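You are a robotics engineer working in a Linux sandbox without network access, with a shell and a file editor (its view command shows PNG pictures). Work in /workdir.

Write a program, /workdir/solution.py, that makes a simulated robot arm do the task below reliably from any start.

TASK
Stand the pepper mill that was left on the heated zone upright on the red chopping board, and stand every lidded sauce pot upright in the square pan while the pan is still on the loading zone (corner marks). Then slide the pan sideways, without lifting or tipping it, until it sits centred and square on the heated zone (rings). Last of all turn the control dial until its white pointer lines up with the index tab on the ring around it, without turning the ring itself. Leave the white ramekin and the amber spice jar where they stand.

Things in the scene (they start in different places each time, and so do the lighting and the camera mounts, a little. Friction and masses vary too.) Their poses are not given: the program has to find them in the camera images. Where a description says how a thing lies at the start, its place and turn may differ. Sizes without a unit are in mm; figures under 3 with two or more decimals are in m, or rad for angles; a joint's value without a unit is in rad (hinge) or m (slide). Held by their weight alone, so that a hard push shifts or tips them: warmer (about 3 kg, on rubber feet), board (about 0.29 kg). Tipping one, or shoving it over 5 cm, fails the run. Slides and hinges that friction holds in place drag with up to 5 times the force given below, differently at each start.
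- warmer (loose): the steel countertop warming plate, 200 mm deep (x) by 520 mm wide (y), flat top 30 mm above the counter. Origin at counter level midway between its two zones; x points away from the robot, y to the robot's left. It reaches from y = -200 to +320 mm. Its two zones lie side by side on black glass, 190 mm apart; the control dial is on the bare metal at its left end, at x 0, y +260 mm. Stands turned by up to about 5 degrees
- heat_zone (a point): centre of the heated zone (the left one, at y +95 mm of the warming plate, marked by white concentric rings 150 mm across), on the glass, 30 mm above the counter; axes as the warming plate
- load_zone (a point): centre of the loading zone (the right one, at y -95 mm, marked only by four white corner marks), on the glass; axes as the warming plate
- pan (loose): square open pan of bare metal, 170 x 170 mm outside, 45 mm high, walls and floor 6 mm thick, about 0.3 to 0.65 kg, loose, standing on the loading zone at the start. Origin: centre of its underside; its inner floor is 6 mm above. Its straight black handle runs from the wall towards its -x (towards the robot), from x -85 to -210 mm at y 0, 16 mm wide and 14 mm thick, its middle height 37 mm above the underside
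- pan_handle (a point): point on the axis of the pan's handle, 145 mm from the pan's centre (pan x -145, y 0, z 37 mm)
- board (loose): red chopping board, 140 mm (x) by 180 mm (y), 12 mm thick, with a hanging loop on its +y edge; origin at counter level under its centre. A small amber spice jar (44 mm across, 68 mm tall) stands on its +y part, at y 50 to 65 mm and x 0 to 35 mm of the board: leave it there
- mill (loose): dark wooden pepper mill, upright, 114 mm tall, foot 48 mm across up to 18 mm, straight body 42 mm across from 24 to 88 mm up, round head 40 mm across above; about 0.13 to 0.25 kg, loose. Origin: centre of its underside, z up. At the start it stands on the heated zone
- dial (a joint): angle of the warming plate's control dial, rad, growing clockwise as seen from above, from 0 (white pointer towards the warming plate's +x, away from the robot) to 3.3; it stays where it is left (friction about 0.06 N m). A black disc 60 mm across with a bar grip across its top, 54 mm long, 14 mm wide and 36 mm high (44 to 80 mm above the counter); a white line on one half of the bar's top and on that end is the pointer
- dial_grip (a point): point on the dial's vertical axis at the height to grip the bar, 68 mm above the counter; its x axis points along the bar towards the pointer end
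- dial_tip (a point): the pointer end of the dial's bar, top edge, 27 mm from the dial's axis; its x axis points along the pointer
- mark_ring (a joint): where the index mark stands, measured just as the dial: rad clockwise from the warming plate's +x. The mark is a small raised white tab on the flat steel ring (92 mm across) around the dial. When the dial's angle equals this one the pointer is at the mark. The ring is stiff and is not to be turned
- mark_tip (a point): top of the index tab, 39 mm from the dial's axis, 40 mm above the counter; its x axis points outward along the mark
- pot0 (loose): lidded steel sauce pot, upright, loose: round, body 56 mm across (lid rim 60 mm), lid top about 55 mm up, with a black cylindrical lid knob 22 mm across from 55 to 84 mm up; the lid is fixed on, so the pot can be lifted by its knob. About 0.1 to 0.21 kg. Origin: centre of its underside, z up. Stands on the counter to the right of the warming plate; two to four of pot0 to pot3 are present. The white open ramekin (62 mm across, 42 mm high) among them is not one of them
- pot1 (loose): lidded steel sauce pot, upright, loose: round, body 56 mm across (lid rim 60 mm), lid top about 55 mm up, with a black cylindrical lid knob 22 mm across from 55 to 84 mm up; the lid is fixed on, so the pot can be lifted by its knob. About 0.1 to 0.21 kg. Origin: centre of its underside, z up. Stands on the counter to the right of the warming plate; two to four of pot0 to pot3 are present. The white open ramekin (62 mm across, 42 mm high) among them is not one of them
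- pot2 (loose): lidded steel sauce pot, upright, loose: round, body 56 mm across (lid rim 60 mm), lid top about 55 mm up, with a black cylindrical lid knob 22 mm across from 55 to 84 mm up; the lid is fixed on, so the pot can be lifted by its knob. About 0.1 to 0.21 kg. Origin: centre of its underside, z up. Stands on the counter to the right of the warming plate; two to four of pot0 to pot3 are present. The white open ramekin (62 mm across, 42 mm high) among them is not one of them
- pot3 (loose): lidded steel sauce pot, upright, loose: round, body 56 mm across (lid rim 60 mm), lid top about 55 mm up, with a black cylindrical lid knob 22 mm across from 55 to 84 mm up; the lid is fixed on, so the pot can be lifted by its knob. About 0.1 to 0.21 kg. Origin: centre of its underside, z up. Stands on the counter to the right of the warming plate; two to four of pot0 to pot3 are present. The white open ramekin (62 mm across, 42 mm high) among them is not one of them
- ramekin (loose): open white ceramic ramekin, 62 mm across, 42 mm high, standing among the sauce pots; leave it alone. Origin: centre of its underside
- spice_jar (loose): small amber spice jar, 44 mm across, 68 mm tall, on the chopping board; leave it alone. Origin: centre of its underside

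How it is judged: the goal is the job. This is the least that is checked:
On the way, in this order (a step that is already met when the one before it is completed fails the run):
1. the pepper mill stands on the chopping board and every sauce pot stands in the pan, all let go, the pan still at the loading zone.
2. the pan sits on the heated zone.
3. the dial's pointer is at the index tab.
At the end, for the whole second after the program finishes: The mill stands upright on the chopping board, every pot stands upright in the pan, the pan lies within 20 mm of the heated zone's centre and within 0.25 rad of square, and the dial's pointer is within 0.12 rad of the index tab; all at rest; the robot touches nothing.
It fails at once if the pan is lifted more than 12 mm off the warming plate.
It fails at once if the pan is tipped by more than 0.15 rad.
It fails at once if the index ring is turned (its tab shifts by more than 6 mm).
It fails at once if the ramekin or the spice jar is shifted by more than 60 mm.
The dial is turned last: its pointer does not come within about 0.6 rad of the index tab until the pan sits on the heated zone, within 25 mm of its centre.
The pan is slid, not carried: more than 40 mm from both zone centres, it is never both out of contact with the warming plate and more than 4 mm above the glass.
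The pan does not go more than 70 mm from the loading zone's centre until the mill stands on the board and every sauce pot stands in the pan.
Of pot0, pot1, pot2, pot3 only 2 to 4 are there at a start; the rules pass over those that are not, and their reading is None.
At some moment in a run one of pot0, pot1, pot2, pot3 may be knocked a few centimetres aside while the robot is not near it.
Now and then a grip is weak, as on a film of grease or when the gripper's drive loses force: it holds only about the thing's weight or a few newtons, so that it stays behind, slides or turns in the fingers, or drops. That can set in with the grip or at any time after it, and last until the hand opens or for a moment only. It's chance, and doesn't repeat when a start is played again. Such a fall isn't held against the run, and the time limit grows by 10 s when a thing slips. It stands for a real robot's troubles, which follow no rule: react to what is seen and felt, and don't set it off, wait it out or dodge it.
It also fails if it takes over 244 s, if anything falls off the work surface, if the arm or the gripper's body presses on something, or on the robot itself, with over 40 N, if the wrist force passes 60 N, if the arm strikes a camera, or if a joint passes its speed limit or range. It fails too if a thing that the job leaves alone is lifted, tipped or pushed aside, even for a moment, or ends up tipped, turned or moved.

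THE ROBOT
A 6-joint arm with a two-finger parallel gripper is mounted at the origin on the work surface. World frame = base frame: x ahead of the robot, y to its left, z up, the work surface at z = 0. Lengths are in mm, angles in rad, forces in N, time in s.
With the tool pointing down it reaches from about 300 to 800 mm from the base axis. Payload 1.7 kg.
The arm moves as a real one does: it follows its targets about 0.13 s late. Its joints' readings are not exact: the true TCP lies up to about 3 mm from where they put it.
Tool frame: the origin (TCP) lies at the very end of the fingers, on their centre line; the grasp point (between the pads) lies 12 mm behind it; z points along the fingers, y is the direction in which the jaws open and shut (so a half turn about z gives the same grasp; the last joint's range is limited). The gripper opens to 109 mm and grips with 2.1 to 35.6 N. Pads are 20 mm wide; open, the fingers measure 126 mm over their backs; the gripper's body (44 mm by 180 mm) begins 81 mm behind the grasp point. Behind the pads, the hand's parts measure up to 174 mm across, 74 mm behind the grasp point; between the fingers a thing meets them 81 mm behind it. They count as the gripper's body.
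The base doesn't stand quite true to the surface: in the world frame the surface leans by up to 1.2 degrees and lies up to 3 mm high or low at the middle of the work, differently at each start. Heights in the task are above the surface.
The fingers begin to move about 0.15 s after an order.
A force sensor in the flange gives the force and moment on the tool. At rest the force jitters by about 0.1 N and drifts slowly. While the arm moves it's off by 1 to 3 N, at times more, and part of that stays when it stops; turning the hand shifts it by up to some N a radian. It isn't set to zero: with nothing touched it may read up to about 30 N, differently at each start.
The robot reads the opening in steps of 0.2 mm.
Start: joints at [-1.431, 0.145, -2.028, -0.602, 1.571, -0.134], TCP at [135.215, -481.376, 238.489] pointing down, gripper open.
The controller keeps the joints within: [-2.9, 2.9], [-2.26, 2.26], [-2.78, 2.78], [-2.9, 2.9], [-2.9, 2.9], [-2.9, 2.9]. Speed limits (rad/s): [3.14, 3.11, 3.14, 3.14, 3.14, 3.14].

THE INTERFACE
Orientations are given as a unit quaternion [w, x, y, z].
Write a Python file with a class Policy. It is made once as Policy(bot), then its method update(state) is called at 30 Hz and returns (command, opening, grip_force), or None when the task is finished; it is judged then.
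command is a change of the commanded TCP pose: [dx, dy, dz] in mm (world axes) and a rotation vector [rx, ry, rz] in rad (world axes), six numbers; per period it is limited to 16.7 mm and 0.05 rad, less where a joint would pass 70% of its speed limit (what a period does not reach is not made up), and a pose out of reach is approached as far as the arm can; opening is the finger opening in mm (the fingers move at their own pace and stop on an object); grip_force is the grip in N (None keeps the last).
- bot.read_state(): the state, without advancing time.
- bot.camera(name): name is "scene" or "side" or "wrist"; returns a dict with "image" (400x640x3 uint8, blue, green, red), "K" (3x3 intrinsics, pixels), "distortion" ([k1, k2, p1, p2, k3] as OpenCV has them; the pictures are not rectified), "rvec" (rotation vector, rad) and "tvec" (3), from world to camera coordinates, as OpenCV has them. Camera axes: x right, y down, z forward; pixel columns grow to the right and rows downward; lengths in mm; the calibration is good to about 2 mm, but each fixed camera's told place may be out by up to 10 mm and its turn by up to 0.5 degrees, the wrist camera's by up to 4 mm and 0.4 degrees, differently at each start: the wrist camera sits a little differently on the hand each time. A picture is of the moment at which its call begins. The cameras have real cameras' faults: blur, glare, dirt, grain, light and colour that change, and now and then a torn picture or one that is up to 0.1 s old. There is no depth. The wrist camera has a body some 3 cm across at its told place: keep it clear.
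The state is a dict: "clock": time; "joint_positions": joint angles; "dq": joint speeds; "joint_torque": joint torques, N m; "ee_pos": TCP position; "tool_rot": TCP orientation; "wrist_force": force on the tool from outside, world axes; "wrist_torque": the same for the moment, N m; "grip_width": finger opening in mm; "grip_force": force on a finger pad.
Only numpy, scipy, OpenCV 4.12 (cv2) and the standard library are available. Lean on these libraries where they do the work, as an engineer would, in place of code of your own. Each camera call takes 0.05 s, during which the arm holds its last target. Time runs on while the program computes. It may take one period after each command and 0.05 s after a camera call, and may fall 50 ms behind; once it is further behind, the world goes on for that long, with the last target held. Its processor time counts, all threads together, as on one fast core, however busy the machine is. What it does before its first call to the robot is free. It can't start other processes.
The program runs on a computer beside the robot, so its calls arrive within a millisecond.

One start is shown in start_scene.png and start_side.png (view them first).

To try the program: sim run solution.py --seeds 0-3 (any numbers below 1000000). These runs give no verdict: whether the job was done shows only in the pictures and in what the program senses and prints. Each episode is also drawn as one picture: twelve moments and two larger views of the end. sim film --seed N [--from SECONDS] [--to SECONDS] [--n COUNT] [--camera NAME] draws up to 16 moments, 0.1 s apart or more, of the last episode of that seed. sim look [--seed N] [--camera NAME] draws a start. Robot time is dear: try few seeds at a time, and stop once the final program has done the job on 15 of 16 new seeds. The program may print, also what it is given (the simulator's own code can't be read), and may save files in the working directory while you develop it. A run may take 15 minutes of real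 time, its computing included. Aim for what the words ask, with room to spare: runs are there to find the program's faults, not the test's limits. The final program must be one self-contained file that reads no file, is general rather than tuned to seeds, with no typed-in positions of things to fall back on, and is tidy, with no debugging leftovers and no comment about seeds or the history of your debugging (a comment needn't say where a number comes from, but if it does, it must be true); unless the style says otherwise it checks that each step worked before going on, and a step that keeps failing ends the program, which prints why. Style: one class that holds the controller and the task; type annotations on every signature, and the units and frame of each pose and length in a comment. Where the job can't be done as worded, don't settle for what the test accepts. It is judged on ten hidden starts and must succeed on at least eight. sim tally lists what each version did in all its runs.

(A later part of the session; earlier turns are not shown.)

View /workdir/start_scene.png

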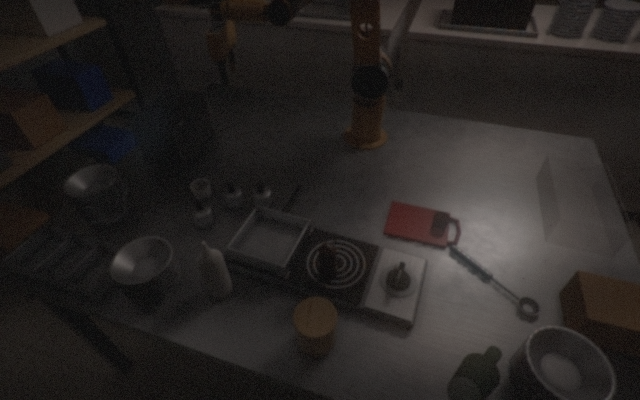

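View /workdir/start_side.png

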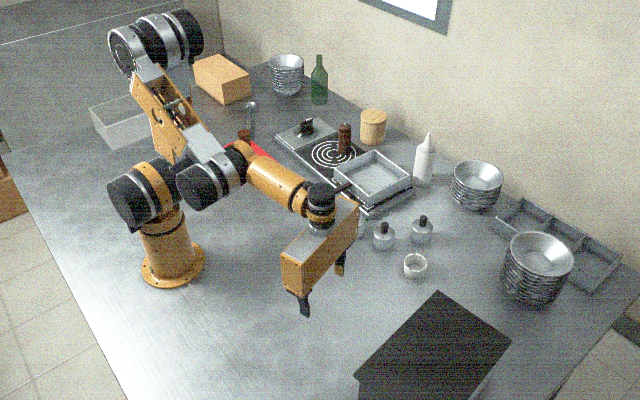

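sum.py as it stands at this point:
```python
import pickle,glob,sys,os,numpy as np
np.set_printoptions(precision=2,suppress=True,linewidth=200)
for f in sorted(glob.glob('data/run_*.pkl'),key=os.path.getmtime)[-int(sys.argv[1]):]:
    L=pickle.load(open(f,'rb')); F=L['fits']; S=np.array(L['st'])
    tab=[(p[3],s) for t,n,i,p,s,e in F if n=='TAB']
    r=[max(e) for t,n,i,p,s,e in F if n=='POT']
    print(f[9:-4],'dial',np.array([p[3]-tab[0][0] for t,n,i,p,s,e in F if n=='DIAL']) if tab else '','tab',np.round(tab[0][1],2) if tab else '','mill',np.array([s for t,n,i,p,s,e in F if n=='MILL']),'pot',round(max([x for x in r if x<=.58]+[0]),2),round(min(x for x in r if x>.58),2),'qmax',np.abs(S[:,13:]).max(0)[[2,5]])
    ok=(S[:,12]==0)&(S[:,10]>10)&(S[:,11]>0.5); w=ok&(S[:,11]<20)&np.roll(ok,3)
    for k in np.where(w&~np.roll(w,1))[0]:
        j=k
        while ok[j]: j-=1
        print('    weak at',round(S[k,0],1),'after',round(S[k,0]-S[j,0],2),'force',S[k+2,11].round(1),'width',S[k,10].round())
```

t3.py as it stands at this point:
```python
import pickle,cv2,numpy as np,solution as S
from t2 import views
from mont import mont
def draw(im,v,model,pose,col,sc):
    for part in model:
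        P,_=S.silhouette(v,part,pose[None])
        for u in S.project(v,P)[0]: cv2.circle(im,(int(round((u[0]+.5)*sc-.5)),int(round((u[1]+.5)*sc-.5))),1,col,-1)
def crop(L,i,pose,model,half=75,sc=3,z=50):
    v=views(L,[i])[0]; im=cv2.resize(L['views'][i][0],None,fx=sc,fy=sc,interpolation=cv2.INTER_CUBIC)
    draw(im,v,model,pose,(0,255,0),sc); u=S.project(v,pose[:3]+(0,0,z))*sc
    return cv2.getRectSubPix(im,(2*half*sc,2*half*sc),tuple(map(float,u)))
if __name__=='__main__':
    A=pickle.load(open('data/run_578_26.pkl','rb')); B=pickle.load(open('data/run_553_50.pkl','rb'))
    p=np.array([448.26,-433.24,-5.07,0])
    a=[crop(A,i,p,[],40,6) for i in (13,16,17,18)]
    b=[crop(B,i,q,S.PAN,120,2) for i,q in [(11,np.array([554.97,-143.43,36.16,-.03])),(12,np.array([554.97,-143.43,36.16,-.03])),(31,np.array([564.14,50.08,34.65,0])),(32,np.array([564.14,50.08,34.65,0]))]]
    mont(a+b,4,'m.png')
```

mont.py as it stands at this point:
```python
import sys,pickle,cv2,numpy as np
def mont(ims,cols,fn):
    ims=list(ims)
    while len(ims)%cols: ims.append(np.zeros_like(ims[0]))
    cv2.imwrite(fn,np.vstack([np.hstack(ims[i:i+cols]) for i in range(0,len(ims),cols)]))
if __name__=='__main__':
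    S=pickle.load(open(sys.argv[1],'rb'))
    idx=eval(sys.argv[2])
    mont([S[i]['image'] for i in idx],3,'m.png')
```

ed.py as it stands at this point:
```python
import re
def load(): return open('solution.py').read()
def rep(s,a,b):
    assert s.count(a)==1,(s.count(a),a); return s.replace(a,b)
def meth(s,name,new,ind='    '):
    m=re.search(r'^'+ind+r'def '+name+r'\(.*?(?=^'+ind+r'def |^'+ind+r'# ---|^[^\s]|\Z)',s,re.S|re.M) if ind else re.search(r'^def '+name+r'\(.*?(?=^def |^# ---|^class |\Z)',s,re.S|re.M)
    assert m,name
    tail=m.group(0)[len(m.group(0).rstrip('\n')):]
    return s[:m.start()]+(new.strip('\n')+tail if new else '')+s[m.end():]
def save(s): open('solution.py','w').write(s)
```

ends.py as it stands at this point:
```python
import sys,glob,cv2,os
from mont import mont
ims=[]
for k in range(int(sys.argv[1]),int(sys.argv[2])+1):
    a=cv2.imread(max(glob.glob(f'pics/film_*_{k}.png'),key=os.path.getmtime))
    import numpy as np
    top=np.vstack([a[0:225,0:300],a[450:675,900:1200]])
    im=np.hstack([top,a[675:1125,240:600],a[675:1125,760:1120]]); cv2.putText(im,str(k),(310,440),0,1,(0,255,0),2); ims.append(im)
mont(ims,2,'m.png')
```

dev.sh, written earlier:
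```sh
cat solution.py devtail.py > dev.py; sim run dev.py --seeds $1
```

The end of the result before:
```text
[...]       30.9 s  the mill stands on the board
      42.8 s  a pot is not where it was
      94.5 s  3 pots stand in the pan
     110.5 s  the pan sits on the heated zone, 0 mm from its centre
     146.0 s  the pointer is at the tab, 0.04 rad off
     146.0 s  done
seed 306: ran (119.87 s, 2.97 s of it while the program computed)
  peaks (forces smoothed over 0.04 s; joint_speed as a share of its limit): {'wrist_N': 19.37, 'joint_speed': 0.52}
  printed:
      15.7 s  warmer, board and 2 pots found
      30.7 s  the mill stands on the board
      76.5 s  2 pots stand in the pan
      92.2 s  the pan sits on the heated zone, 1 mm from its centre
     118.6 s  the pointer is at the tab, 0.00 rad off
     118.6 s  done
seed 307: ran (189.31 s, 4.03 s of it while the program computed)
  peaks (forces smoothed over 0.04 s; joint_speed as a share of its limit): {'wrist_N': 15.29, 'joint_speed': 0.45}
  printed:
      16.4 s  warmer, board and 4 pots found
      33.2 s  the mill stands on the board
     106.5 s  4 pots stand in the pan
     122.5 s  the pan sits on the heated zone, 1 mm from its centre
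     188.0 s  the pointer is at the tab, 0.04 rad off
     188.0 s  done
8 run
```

```bash
cd /workdir; bash dev.sh 301 | grep -E "log|tab|giving"; bash dev.sh 307 | grep -E "log|tab|giving"; python3 sum.py 2; cat > t8.py <<'E'
import pickle,glob,os,numpy as np,solution as S
from t3 import crop
from mont import mont
np.set_printoptions(precision=2,suppress=True,linewidth=200)
ims=[]
for f in sorted(glob.glob('data/run_*'),key=os.path.getmtime)[-2:]:
    L=pickle.load(open(f,'rb')); D=[x for x in L['fits'] if x[1]=='DIAL']; A=np.array(L['st'])
    for x in D: print(round(x[0],1),x[3],round(x[4],2))
    for x in (D[0],D[2],D[-1]): ims+=[crop(L,i,x[3],S.DIAL,50,3) for i in x[2]]
    g=(A[:,0]>D[0][0])&(A[:,12]==0)
    st=np.where(g&~np.roll(g,1))[0]; en=np.where(g&~np.roll(g,-1))[0]
    for a,b in zip(st,en): print('  stroke',A[a,0].round(1),'q6',(A[b,18]-A[a,18]).round(3),'tz',(A[b,9]-A[a,9]).round(2),'w',A[b,10].round(1),'f',A[b,11].round(1),'txy',A[b,7:9]-A[a,7:9],A[a,1:3])
mont(ims,6,'m.png')
E
python3 t8.py
```

View /workdir/m.png

```text
     120.6 s  the pointer is at the tab, 0.04 rad off
    log 510 6
     197.6 s  giving up: could not set the dial
    log 608 50
510_6 dial [2.08 1.09 0.04] tab 0.74 mill [0.74 0.83] pot 0.51 0.59 qmax [2.63 1.89]
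    weak at 49.1 after 2.57 force 15.6 width 22.0
608_50 dial [1.75 0.9  0.05 0.05 0.06 0.05 0.05 0.04] tab 0.79 mill [0.71 0.8 ] pot 0.35 0.66 qmax [2.46 1.74]
97.4 [498.93 169.91  -4.67  -0.06] 0.76
108.2 [498.62 170.43  -4.67  -1.05] 0.75
120.6 [498.22 170.07  -4.67  -2.1 ] 0.75
  stroke 100.5 q6 1.041 tz 0.21 w 13.8 f 34.9 txy [ 0.43 -0.88] [498.81 168.97]
  stroke 112.9 q6 1.09 tz 0.12 w 13.8 f 34.8 txy [-0.45  1.84] [498.41 170.2 ]
125.1 [597.06 214.07  -0.68  -0.31] 0.76
135.7 [597.06 214.27  -0.68  -1.16] 0.75
147.8 [596.79 214.16  -0.68  -2.01] 0.75
157.8 [596.49 214.28  -0.68  -2.01] 0.75
167.8 [596.04 214.47  -0.68  -2.  ] 0.75
177.7 [595.91 214.28  -0.68  -2.01] 0.75
187.7 [595.67 214.28  -0.68  -2.01] 0.75
197.6 [595.52 214.3   -0.68  -2.01] 0.75
  stroke 128.2 q6 0.876 tz 0.06 w 13.8 f 35.0 txy [-0.22  1.87] [597.09 212.87]
  stroke 140.3 q6 0.896 tz 0.09 w 13.9 f 35.1 txy [-0.61  1.71] [596.87 213.91]
  stroke 151.6 q6 0.05 tz 0.14 w 13.9 f 34.8 txy [ 0.33 -1.26] [596.62 213.64]
  stroke 161.6 q6 0.051 tz 0.17 w 13.9 f 34.8 txy [ 0.13 -1.15] [596.43 213.44]
  stroke 171.6 q6 0.055 tz 0.14 w 13.9 f 35.0 txy [ 0.44 -0.84] [596.09 213.29]
  stroke 181.6 q6 0.047 tz 0.17 w 13.9 f 34.7 txy [ 0.34 -0.95] [595.92 213.2 ]
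  stroke 191.5 q6 0.046 tz 0.15 w 13.9 f 34.6 txy [ 0.35 -0.82] [595.7  213.14]
```

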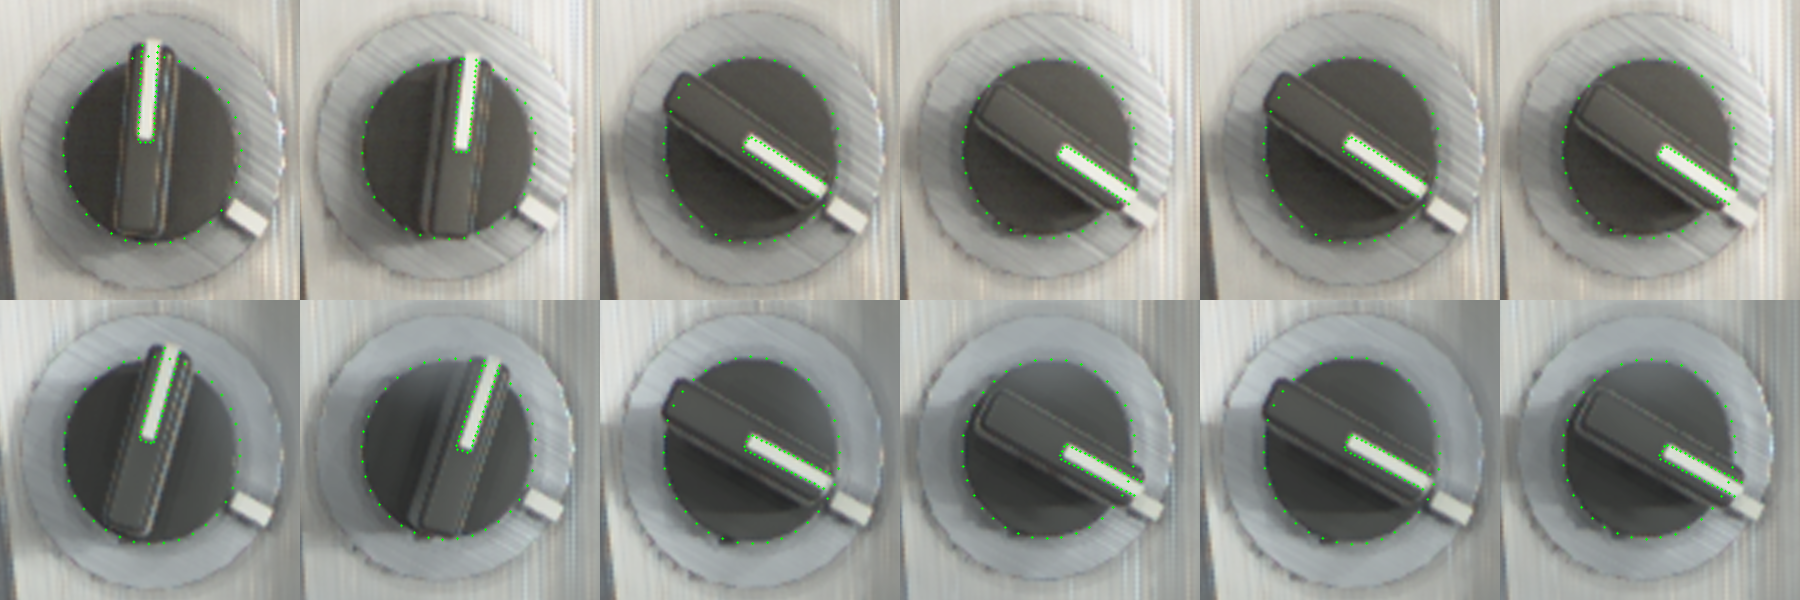

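```bash
cd /workdir; python3 - <<'E'
from ed import *
s=load()
a=s.index("        for _ in range(7):\n            error = tab[3]")
s=s[:a]+'''        shortfall = {-1: 0.0, 1: 0.0}  # rad, per direction: how far the dial stayed behind the hand in the last stroke
        for strokes_left in range(7, -1, -1):
            error = tab[3] - middle - wrap(dial[3] - middle)  # rad, anticlockwise
            if abs(error) < 0.045:
                self.say(f"the pointer is at the tab, {abs(error):.2f} rad off")
                return
            if not strokes_left:
                break
            way = 1 if error > 0 else -1
            stroke = error / np.ceil(abs(error) / 1.5) + shortfall[way]
            aim = dial[3] + stroke
            easy = np.arctan2(dial[1], dial[0]) / 2  # a yaw near the middle of the last joint's range
            yaw = easy + wrap(dial[3] + stroke / 2 - easy, np.pi) - stroke / 2
            self.opening = 40.0
            yield from self.travel(self.on_counter(dial, DIAL_GRIP + 45), yaw)
            if (yield from self.guarded(self.on_counter(dial, DIAL_GRIP), 50, 5.0)):
                yield from self.twist(stroke)
                yield from self.set_fingers(40.0)
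            dial, _ = yield from self.read_dial(dial, False)
            missed = wrap(aim - dial[3])
            if abs(missed) < 0.1:  # more than this is a slip, not the give of pads and wrist
                shortfall[way] = missed
        raise RuntimeError("could not set the dial")
'''
save(s)
E
awk 'length>120' solution.py; md5sum solution.py; sim run solution.py --seeds 307 | grep -v drawn;  sim run solution.py --seeds 400-407 | grep -v drawn
```

```text
f5247d1bab502e2cc85ccea542a3af6d  solution.py
seed 307: ran (149.07 s, 3.96 s of it while the program computed)
  peaks (forces smoothed over 0.04 s; joint_speed as a share of its limit): {'wrist_N': 15.47, 'joint_speed': 0.45}
  printed:
      16.4 s  warmer, board and 4 pots found
      33.3 s  the mill stands on the board
     106.1 s  4 pots stand in the pan
     122.0 s  the pan sits on the heated zone, 1 mm from its centre
     147.8 s  the pointer is at the tab, 0.03 rad off
     147.8 s  done
1 run
seed 400: ran (139.09 s, 3.62 s of it while the program computed)
  peaks (forces smoothed over 0.04 s; joint_speed as a share of its limit): {'wrist_N': 14.06, 'joint_speed': 0.52}
  printed:
      16.4 s  warmer, board and 3 pots found
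      31.1 s  the mill stands on the board
      57.5 s  a pot is not where it was
      93.9 s  3 pots stand in the pan
     111.3 s  the pan sits on the heated zone, 1 mm from its centre
     137.8 s  the pointer is at the tab, 0.03 rad off
     137.8 s  done
seed 401: ran (131.55 s, 3.12 s of it while the program computed)
  peaks (forces smoothed over 0.04 s; joint_speed as a share of its limit): {'wrist_N': 15.16, 'joint_speed': 0.51}
  printed:
      15.7 s  warmer, board and 2 pots found
      32.3 s  the mill stands on the board
      79.5 s  2 pots stand in the pan
      95.3 s  the pan sits on the heated zone, 1 mm from its centre
     130.2 s  the pointer is at the tab, 0.00 rad off
     130.2 s  done
seed 402: ran (159.56 s, 3.96 s of it while the program computed)
  peaks (forces smoothed over 0.04 s; joint_speed as a share of its limit): {'wrist_N': 16.08, 'joint_speed': 0.45}
  printed:
      16.3 s  warmer, board and 4 pots found
      22.5 s  the grip is weak: setting the load down
      41.7 s  the mill stands on the board
     116.0 s  4 pots stand in the pan
     132.1 s  the pan sits on the heated zone, 1 mm from its centre
     158.3 s  the pointer is at the tab, 0.02 rad off
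     158.3 s  done
seed 403: ran (138.92 s, 3.75 s of it while the program computed)
  peaks (forces smoothed over 0.04 s; joint_speed as a share of its limit): {'wrist_N': 21.6, 'joint_speed': 0.52}
  printed:
      15.7 s  warmer, board and 3 pots found
      31.1 s  the mill stands on the board
      59.4 s  a pot is not where it was
      95.4 s  3 pots stand in the pan
     111.5 s  the pan sits on the heated zone, 1 mm from its centre
     137.6 s  the pointer is at the tab, 0.03 rad off
     137.6 s  done
seed 404: ran (152.56 s, 4.12 s of it while the program computed)
  peaks (forces smoothed over 0.04 s; joint_speed as a share of its limit): {'wrist_N': 17.74, 'joint_speed': 0.44}
  printed:
      16.3 s  warmer, board and 4 pots found
      33.1 s  the mill stands on the board
      60.3 s  a pot is not where it was
     109.0 s  4 pots stand in the pan
     125.5 s  the pan sits on the heated zone, 1 mm from its centre
     151.3 s  the pointer is at the tab, 0.03 rad off
     151.3 s  done
seed 405: ran (140.54 s, 3.81 s of it while the program computed)
  peaks (forces smoothed over 0.04 s; joint_speed as a share of its limit): {'wrist_N': 16.17, 'joint_speed': 0.5}
  printed:
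      16.2 s  warmer, board and 3 pots found
      32.4 s  the mill stands on the board
      76.3 s  a pot is not where it was
      96.8 s  3 pots stand in the pan
     113.7 s  the pan sits on the heated zone, 0 mm from its centre
     139.2 s  the pointer is at the tab, 0.04 rad off
     139.2 s  done
seed 406: ran (126.53 s, 3.15 s of it while the program computed)
  peaks (forces smoothed over 0.04 s; joint_speed as a share of its limit): {'wrist_N': 18.81, 'joint_speed': 0.52}
  printed:
      16.4 s  warmer, board and 2 pots found
      32.6 s  the mill stands on the board
      44.8 s  a pot is not where it was
      82.9 s  2 pots stand in the pan
      98.9 s  the pan sits on the heated zone, 1 mm from its centre
     125.2 s  the pointer is at the tab, 0.02 rad off
     125.2 s  done
seed 407: ran (122.88 s, 3.0 s of it while the program computed)
  peaks (forces smoothed over 0.04 s; joint_speed as a share of its limit): {'wrist_N': 18.76, 'joint_speed': 0.54}
  printed:
      16.3 s  warmer, board and 2 pots found
      32.0 s  the mill stands on the board
      44.1 s  a pot is not where it was
      79.8 s  2 pots stand in the pan
      95.8 s  the pan sits on the heated zone, 0 mm from its centre
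     121.6 s  the pointer is at the tab, 0.00 rad off
     121.6 s  done
8 run
```

```bash
cd /workdir; python3 ends.py 400 407; cp m.png m2.png; sim run solution.py --seeds 408-415 | grep -v drawn; python3 ends.py 408 415
```

View /workdir/m2.png

View /workdir/m.png

```text
seed 408: ran (141.89 s, 3.34 s of it while the program computed)
  peaks (forces smoothed over 0.04 s; joint_speed as a share of its limit): {'wrist_N': 15.49, 'joint_speed': 0.53}
  printed:
      15.7 s  warmer, board and 2 pots found
      22.7 s  the grip is weak: setting the load down
      31.3 s  the grip is weak: setting the load down
      49.4 s  the mill stands on the board
      77.4 s  a pot is not where it was
      96.4 s  2 pots stand in the pan
     114.1 s  the pan sits on the heated zone, 0 mm from its centre
     140.6 s  the pointer is at the tab, 0.02 rad off
     140.6 s  done
seed 409: ran (159.35 s, 3.68 s of it while the program computed)
  peaks (forces smoothed over 0.04 s; joint_speed as a share of its limit): {'wrist_N': 20.37, 'joint_speed': 0.5}
  printed:
      15.8 s  warmer, board and 3 pots found
      23.8 s  the grip is weak: setting the load down
      40.9 s  the mill stands on the board
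     105.4 s  3 pots stand in the pan
     122.0 s  the pan sits on the heated zone, 1 mm from its centre
     158.1 s  the pointer is at the tab, 0.04 rad off
     158.1 s  done
seed 410: ran (133.06 s, 4.56 s of it while the program computed)
  peaks (forces smoothed over 0.04 s; joint_speed as a share of its limit): {'wrist_N': 15.18, 'joint_speed': 0.5}
  printed:
      15.7 s  warmer, board and 2 pots found
      30.6 s  the mill stands on the board
      45.3 s  the grip is weak: setting the load down
      52.6 s  a pot is not where it was
      88.3 s  2 pots stand in the pan
     106.2 s  the pan sits on the heated zone, 2 mm from its centre
     131.8 s  the pointer is at the tab, 0.01 rad off
     131.8 s  done
seed 411: ran (173.77 s, 4.95 s of it while the program computed)
  peaks (forces smoothed over 0.04 s; joint_speed as a share of its limit): {'wrist_N': 14.21, 'joint_speed': 0.44}
  printed:
      15.7 s  warmer, board and 4 pots found
      31.9 s  the mill stands on the board
      60.3 s  a pot is not where it was
      65.5 s  the grip is weak: setting the load down
     121.3 s  4 pots stand in the pan
     137.6 s  the pan sits on the heated zone, 1 mm from its centre
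     172.5 s  the pointer is at the tab, 0.00 rad off
     172.5 s  done
seed 412: ran (138.67 s, 3.57 s of it while the program computed)
  peaks (forces smoothed over 0.04 s; joint_speed as a share of its limit): {'wrist_N': 20.76, 'joint_speed': 0.46}
  printed:
      15.7 s  warmer, board and 4 pots found
      32.5 s  the mill stands on the board
      60.4 s  a pot is not where it was
     105.8 s  4 pots stand in the pan
     121.9 s  the pan sits on the heated zone, 1 mm from its centre
     137.4 s  the pointer is at the tab, 0.04 rad off
     137.4 s  done
seed 413: ran (124.55 s, 3.22 s of it while the program computed)
  peaks (forces smoothed over 0.04 s; joint_speed as a share of its limit): {'wrist_N': 15.26, 'joint_speed': 0.52}
  printed:
      15.6 s  warmer, board and 2 pots found
      30.4 s  the mill stands on the board
      80.5 s  2 pots stand in the pan
      96.5 s  the pan sits on the heated zone, 0 mm from its centre
     123.2 s  the pointer is at the tab, 0.01 rad off
     123.2 s  done
seed 414: ran (162.17 s, 4.08 s of it while the program computed)
  peaks (forces smoothed over 0.04 s; joint_speed as a share of its limit): {'wrist_N': 16.94, 'joint_speed': 0.45}
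  printed:
      16.4 s  warmer, board and 4 pots found
      31.3 s  the mill stands on the board
      46.0 s  the grip is weak: setting the load down
     103.4 s  a pot is not where it was
     118.9 s  4 pots stand in the pan
     135.0 s  the pan sits on the heated zone, 2 mm from its centre
     160.9 s  the pointer is at the tab, 0.04 rad off
     160.9 s  done
seed 415: ran (135.12 s, 2.85 s of it while the program computed)
  peaks (forces smoothed over 0.04 s; joint_speed as a share of its limit): {'wrist_N': 20.05, 'joint_speed': 0.5}
  printed:
      15.7 s  warmer, board and 2 pots found
      24.3 s  the grip is weak: setting the load down
      42.6 s  the mill stands on the board
      70.9 s  a pot is not where it was
      90.1 s  2 pots stand in the pan
     106.8 s  the pan sits on the heated zone, 0 mm from its centre
     133.8 s  the pointer is at the tab, 0.02 rad off
     133.8 s  done
8 run
```

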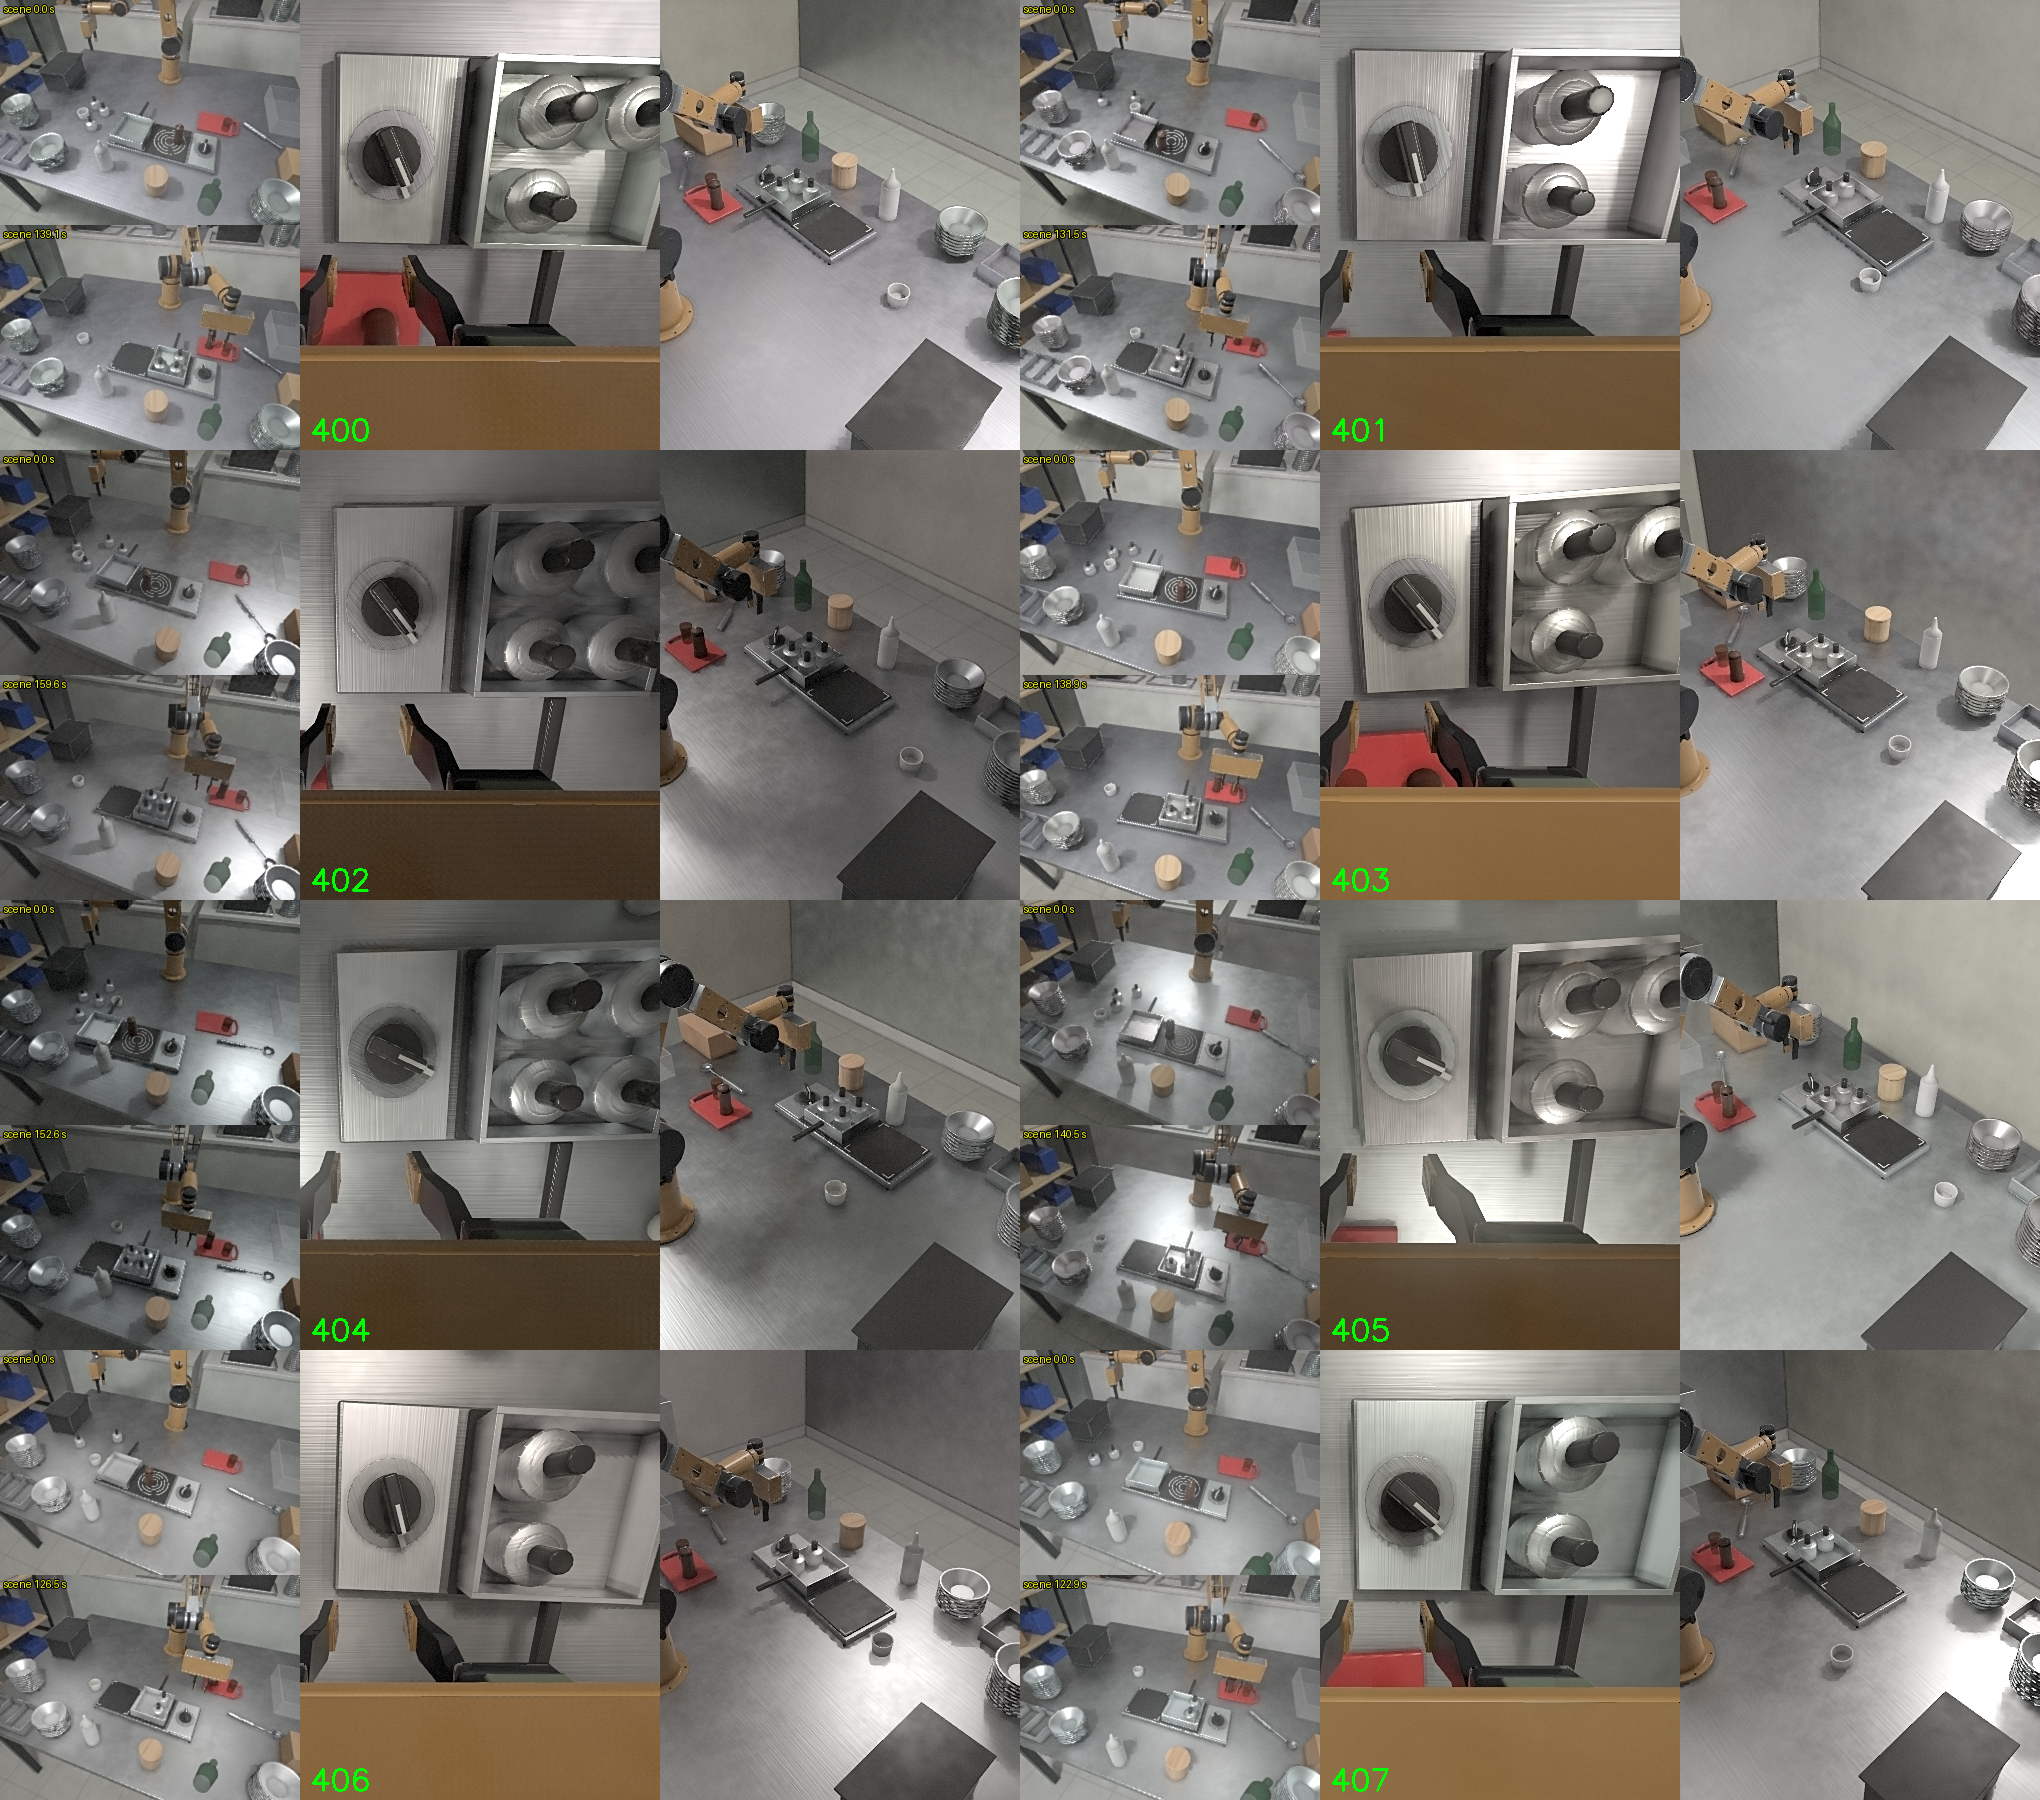

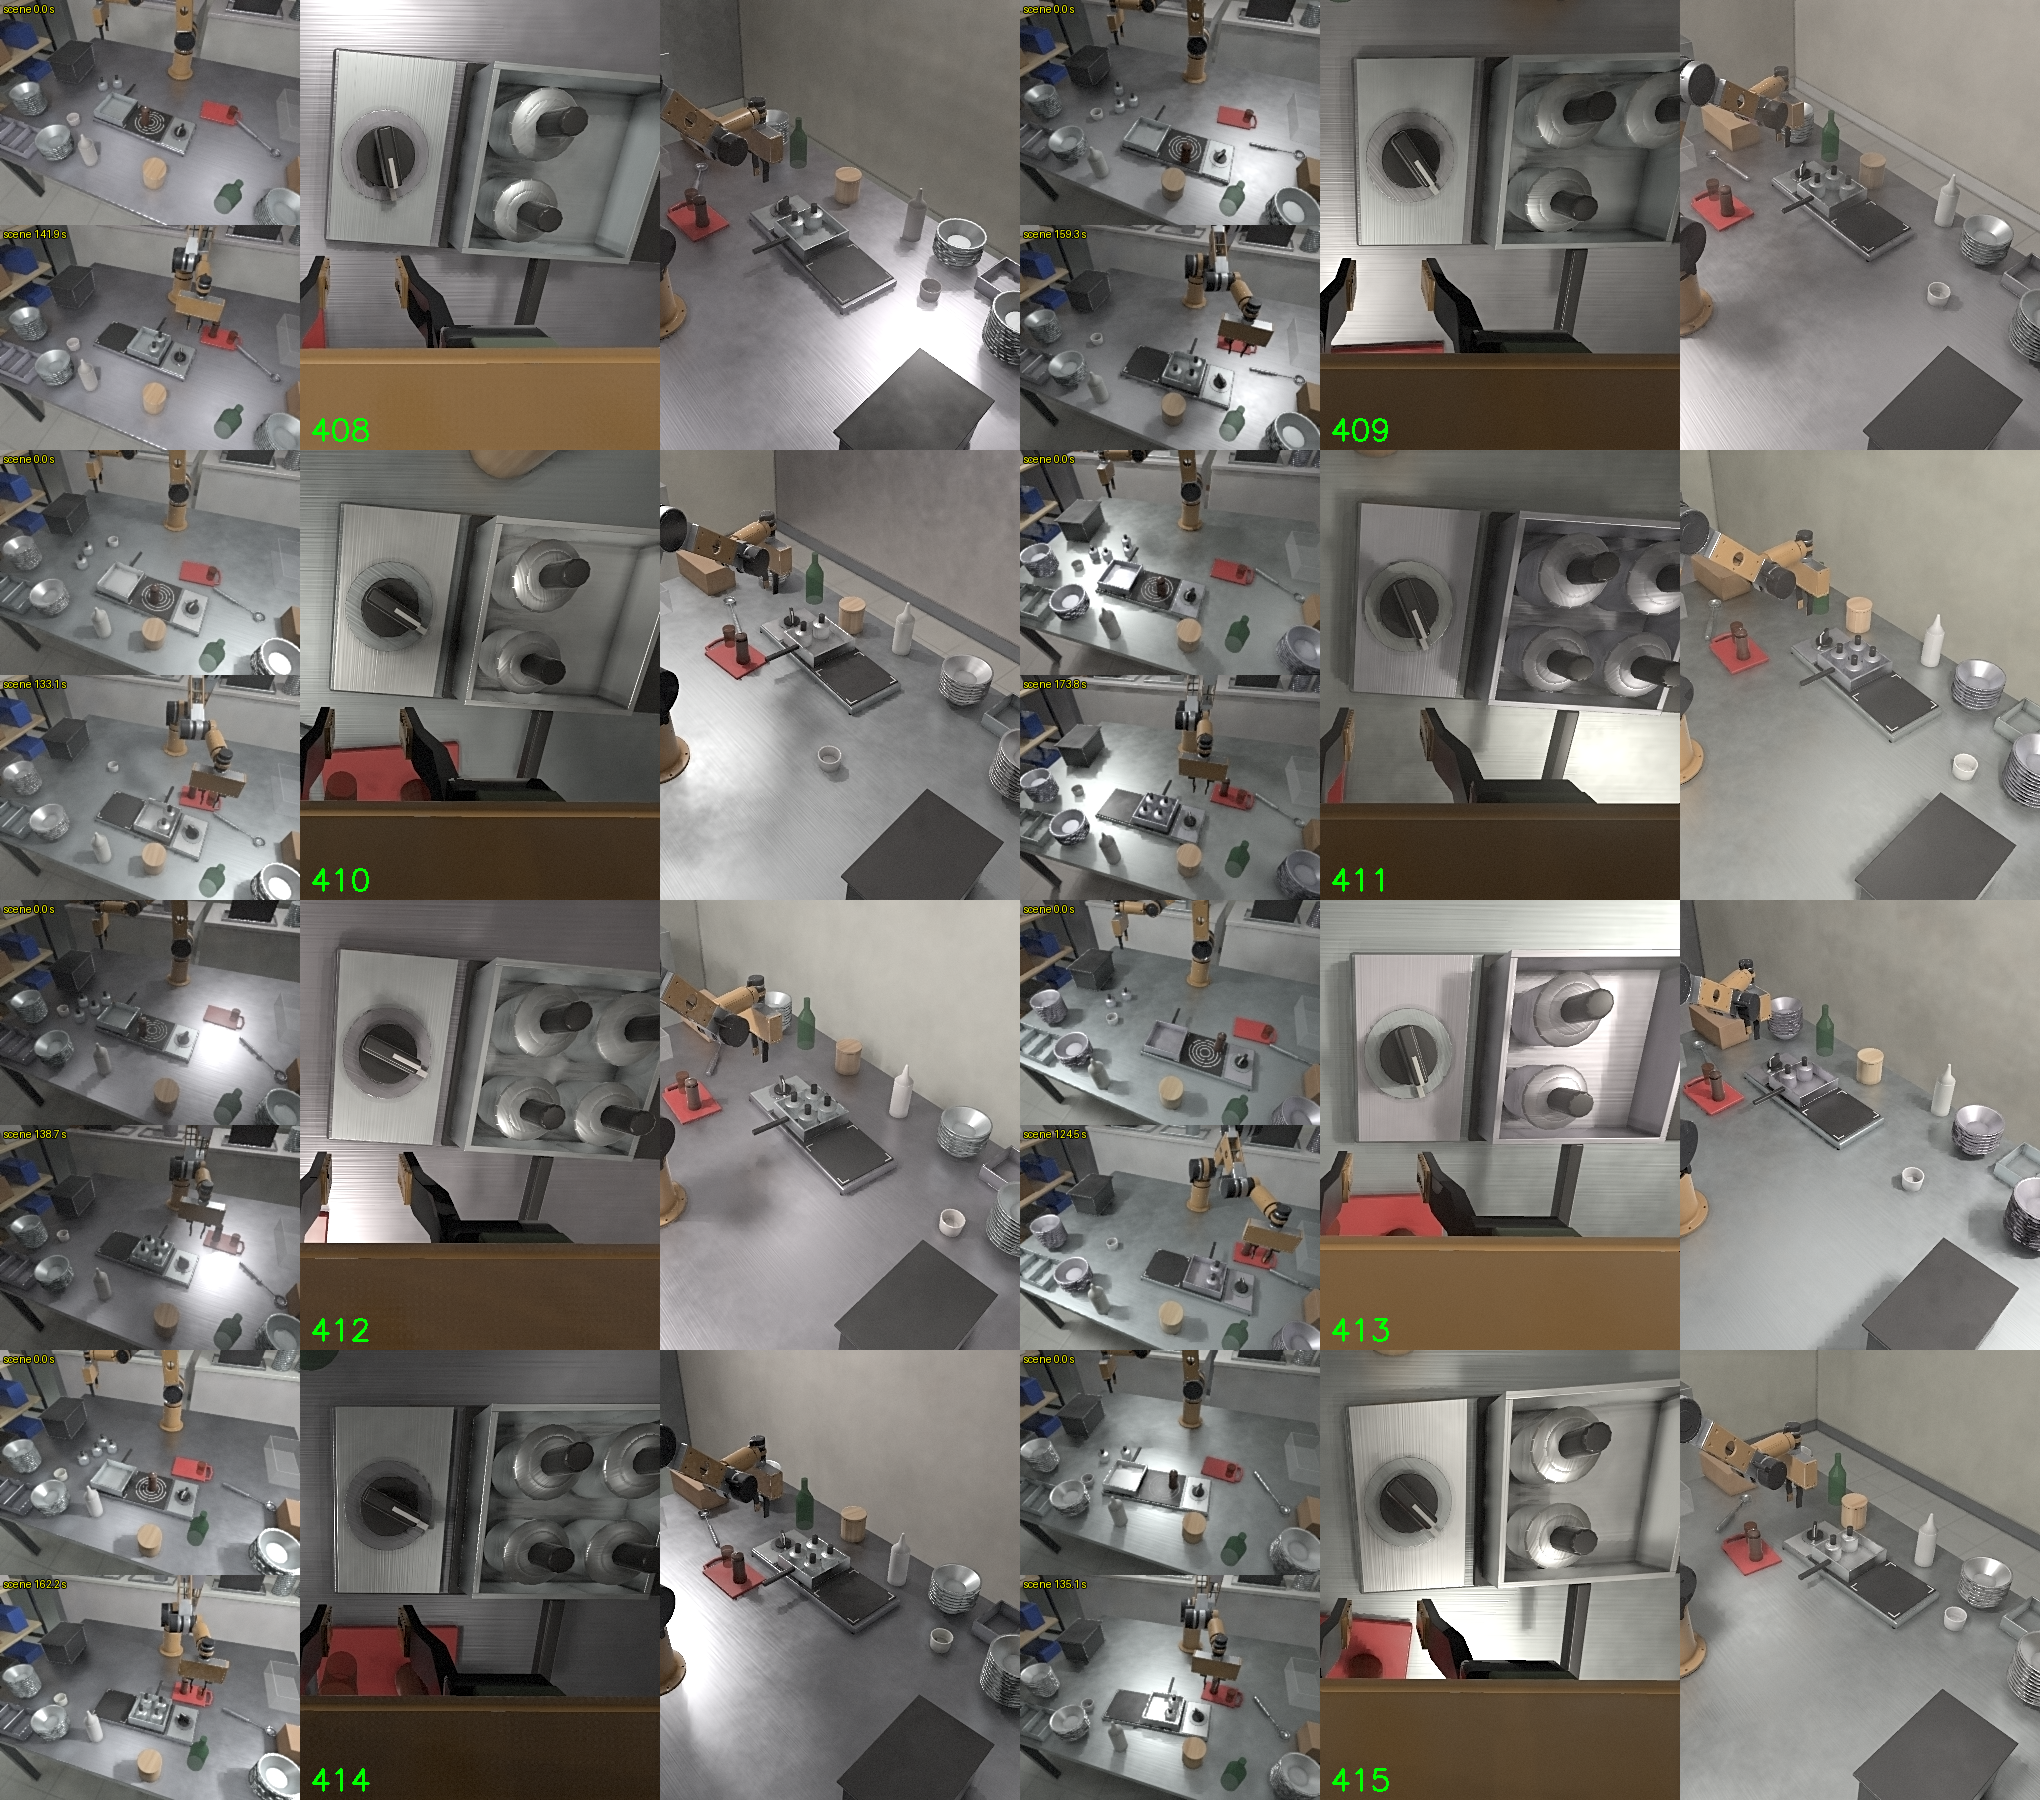

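```bash
cd /workdir; mkdir -p dev; mv probe.py mont.py m2.py o.py t?.py vision.py dev.py dev.sh devtail.py drop.py droptail.py ed.py ends.py show.py sum.py m.png m2.png f.txt data dev/; rm -rf __pycache__; md5sum solution.py; python3 - <<'E'
import ast,re
s=open('solution.py').read(); t=ast.parse(s)
print('classes',[n.name for n in ast.walk(t) if isinstance(n,ast.ClassDef)],'lines',s.count('\n'))
print('unannotated',[f.name for f in ast.walk(t) if isinstance(f,ast.FunctionDef) and (f.returns is None or any(a.annotation is None and a.arg!='self' for a in f.args.args))])
names=[f.name for f in ast.walk(t) if isinstance(f,ast.FunctionDef)]+re.findall(r'^([A-Z_]+) =',s,re.M)
print('unused',[n for n in names if len(re.findall(r'\b'+n+r'\b',s))<2], re.findall(r'seed|debug|pickle|open\(',s))
E
sim tally | tail -8; ls
```

```text
f5247d1bab502e2cc85ccea542a3af6d  solution.py
classes ['Policy'] lines 939
unannotated []
unused ['__init__'] []
version 10, drop.py: 2 runs, on seeds 14-15; peak wrist force 16 N, highest fall 34 mm, largest shift of a thing to be left alone 11 mm
version 11, drop.py: 2 runs, on seeds 14-15; peak wrist force 24 N, highest fall 83 mm, largest shift of a thing to be left alone 12 mm
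version 12, drop.py: 2 runs, on seeds 15-16; peak wrist force 18 N, highest fall 63 mm, largest shift of a thing to be left alone 12 mm
version 13, solution.py: 8 runs, on seeds 100-107; peak wrist force 20 N, highest fall 1 mm, largest shift of a thing to be left alone 5 mm
version 14, solution.py: 8 runs, on seeds 200-207; peak wrist force 17 N, highest fall 0 mm, largest shift of a thing to be left alone 1 mm
version 15, solution.py: 8 runs, on seeds 300-307; peak wrist force 22 N, highest fall 0 mm, largest shift of a thing to be left alone 2 mm
version 16, dev.py: 2 runs, on seeds 301,307; peak wrist force 18 N, highest fall 0 mm, largest shift of a thing to be left alone 1 mm
version 17, solution.py as it stands: 17 runs, on seeds 307,400-415; peak wrist force 22 N, highest fall 1 mm, largest shift of a thing to be left alone 0 mm
dev
pics
solution.py
start_scene.png
start_side.png
```

```bash
cd /workdir; sim tally
```

```text
versions 1-5: 10 runs
version 6, dev.py: 8 runs, on seeds 3-10; peak wrist force 16 N, highest fall 0 mm, largest shift of a thing to be left alone 0 mm
version 7, dev.py: 6 runs, on seeds 5,11-15; peak wrist force 22 N, highest fall 0 mm, largest shift of a thing to be left alone 0 mm
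version 8, dev.py: 7 runs, on seeds 12,15-20; peak wrist force 18 N, highest fall 0 mm, largest shift of a thing to be left alone 0 mm
version 9, drop.py: 2 runs, on seeds 13-14; peak wrist force 18 N, highest fall 83 mm, largest shift of a thing to be left alone 0 mm
version 10, drop.py: 2 runs, on seeds 14-15; peak wrist force 16 N, highest fall 34 mm, largest shift of a thing to be left alone 11 mm
version 11, drop.py: 2 runs, on seeds 14-15; peak wrist force 24 N, highest fall 83 mm, largest shift of a thing to be left alone 12 mm
version 12, drop.py: 2 runs, on seeds 15-16; peak wrist force 18 N, highest fall 63 mm, largest shift of a thing to be left alone 12 mm
version 13, solution.py: 8 runs, on seeds 100-107; peak wrist force 20 N, highest fall 1 mm, largest shift of a thing to be left alone 5 mm
version 14, solution.py: 8 runs, on seeds 200-207; peak wrist force 17 N, highest fall 0 mm, largest shift of a thing to be left alone 1 mm
version 15, solution.py: 8 runs, on seeds 300-307; peak wrist force 22 N, highest fall 0 mm, largest shift of a thing to be left alone 2 mm
version 16, dev.py: 2 runs, on seeds 301,307; peak wrist force 18 N, highest fall 0 mm, largest shift of a thing to be left alone 1 mm
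version 17, solution.py as it stands: 17 runs, on seeds 307,400-415; peak wrist force 22 N, highest fall 1 mm, largest shift of a thing to be left alone 0 mm
```

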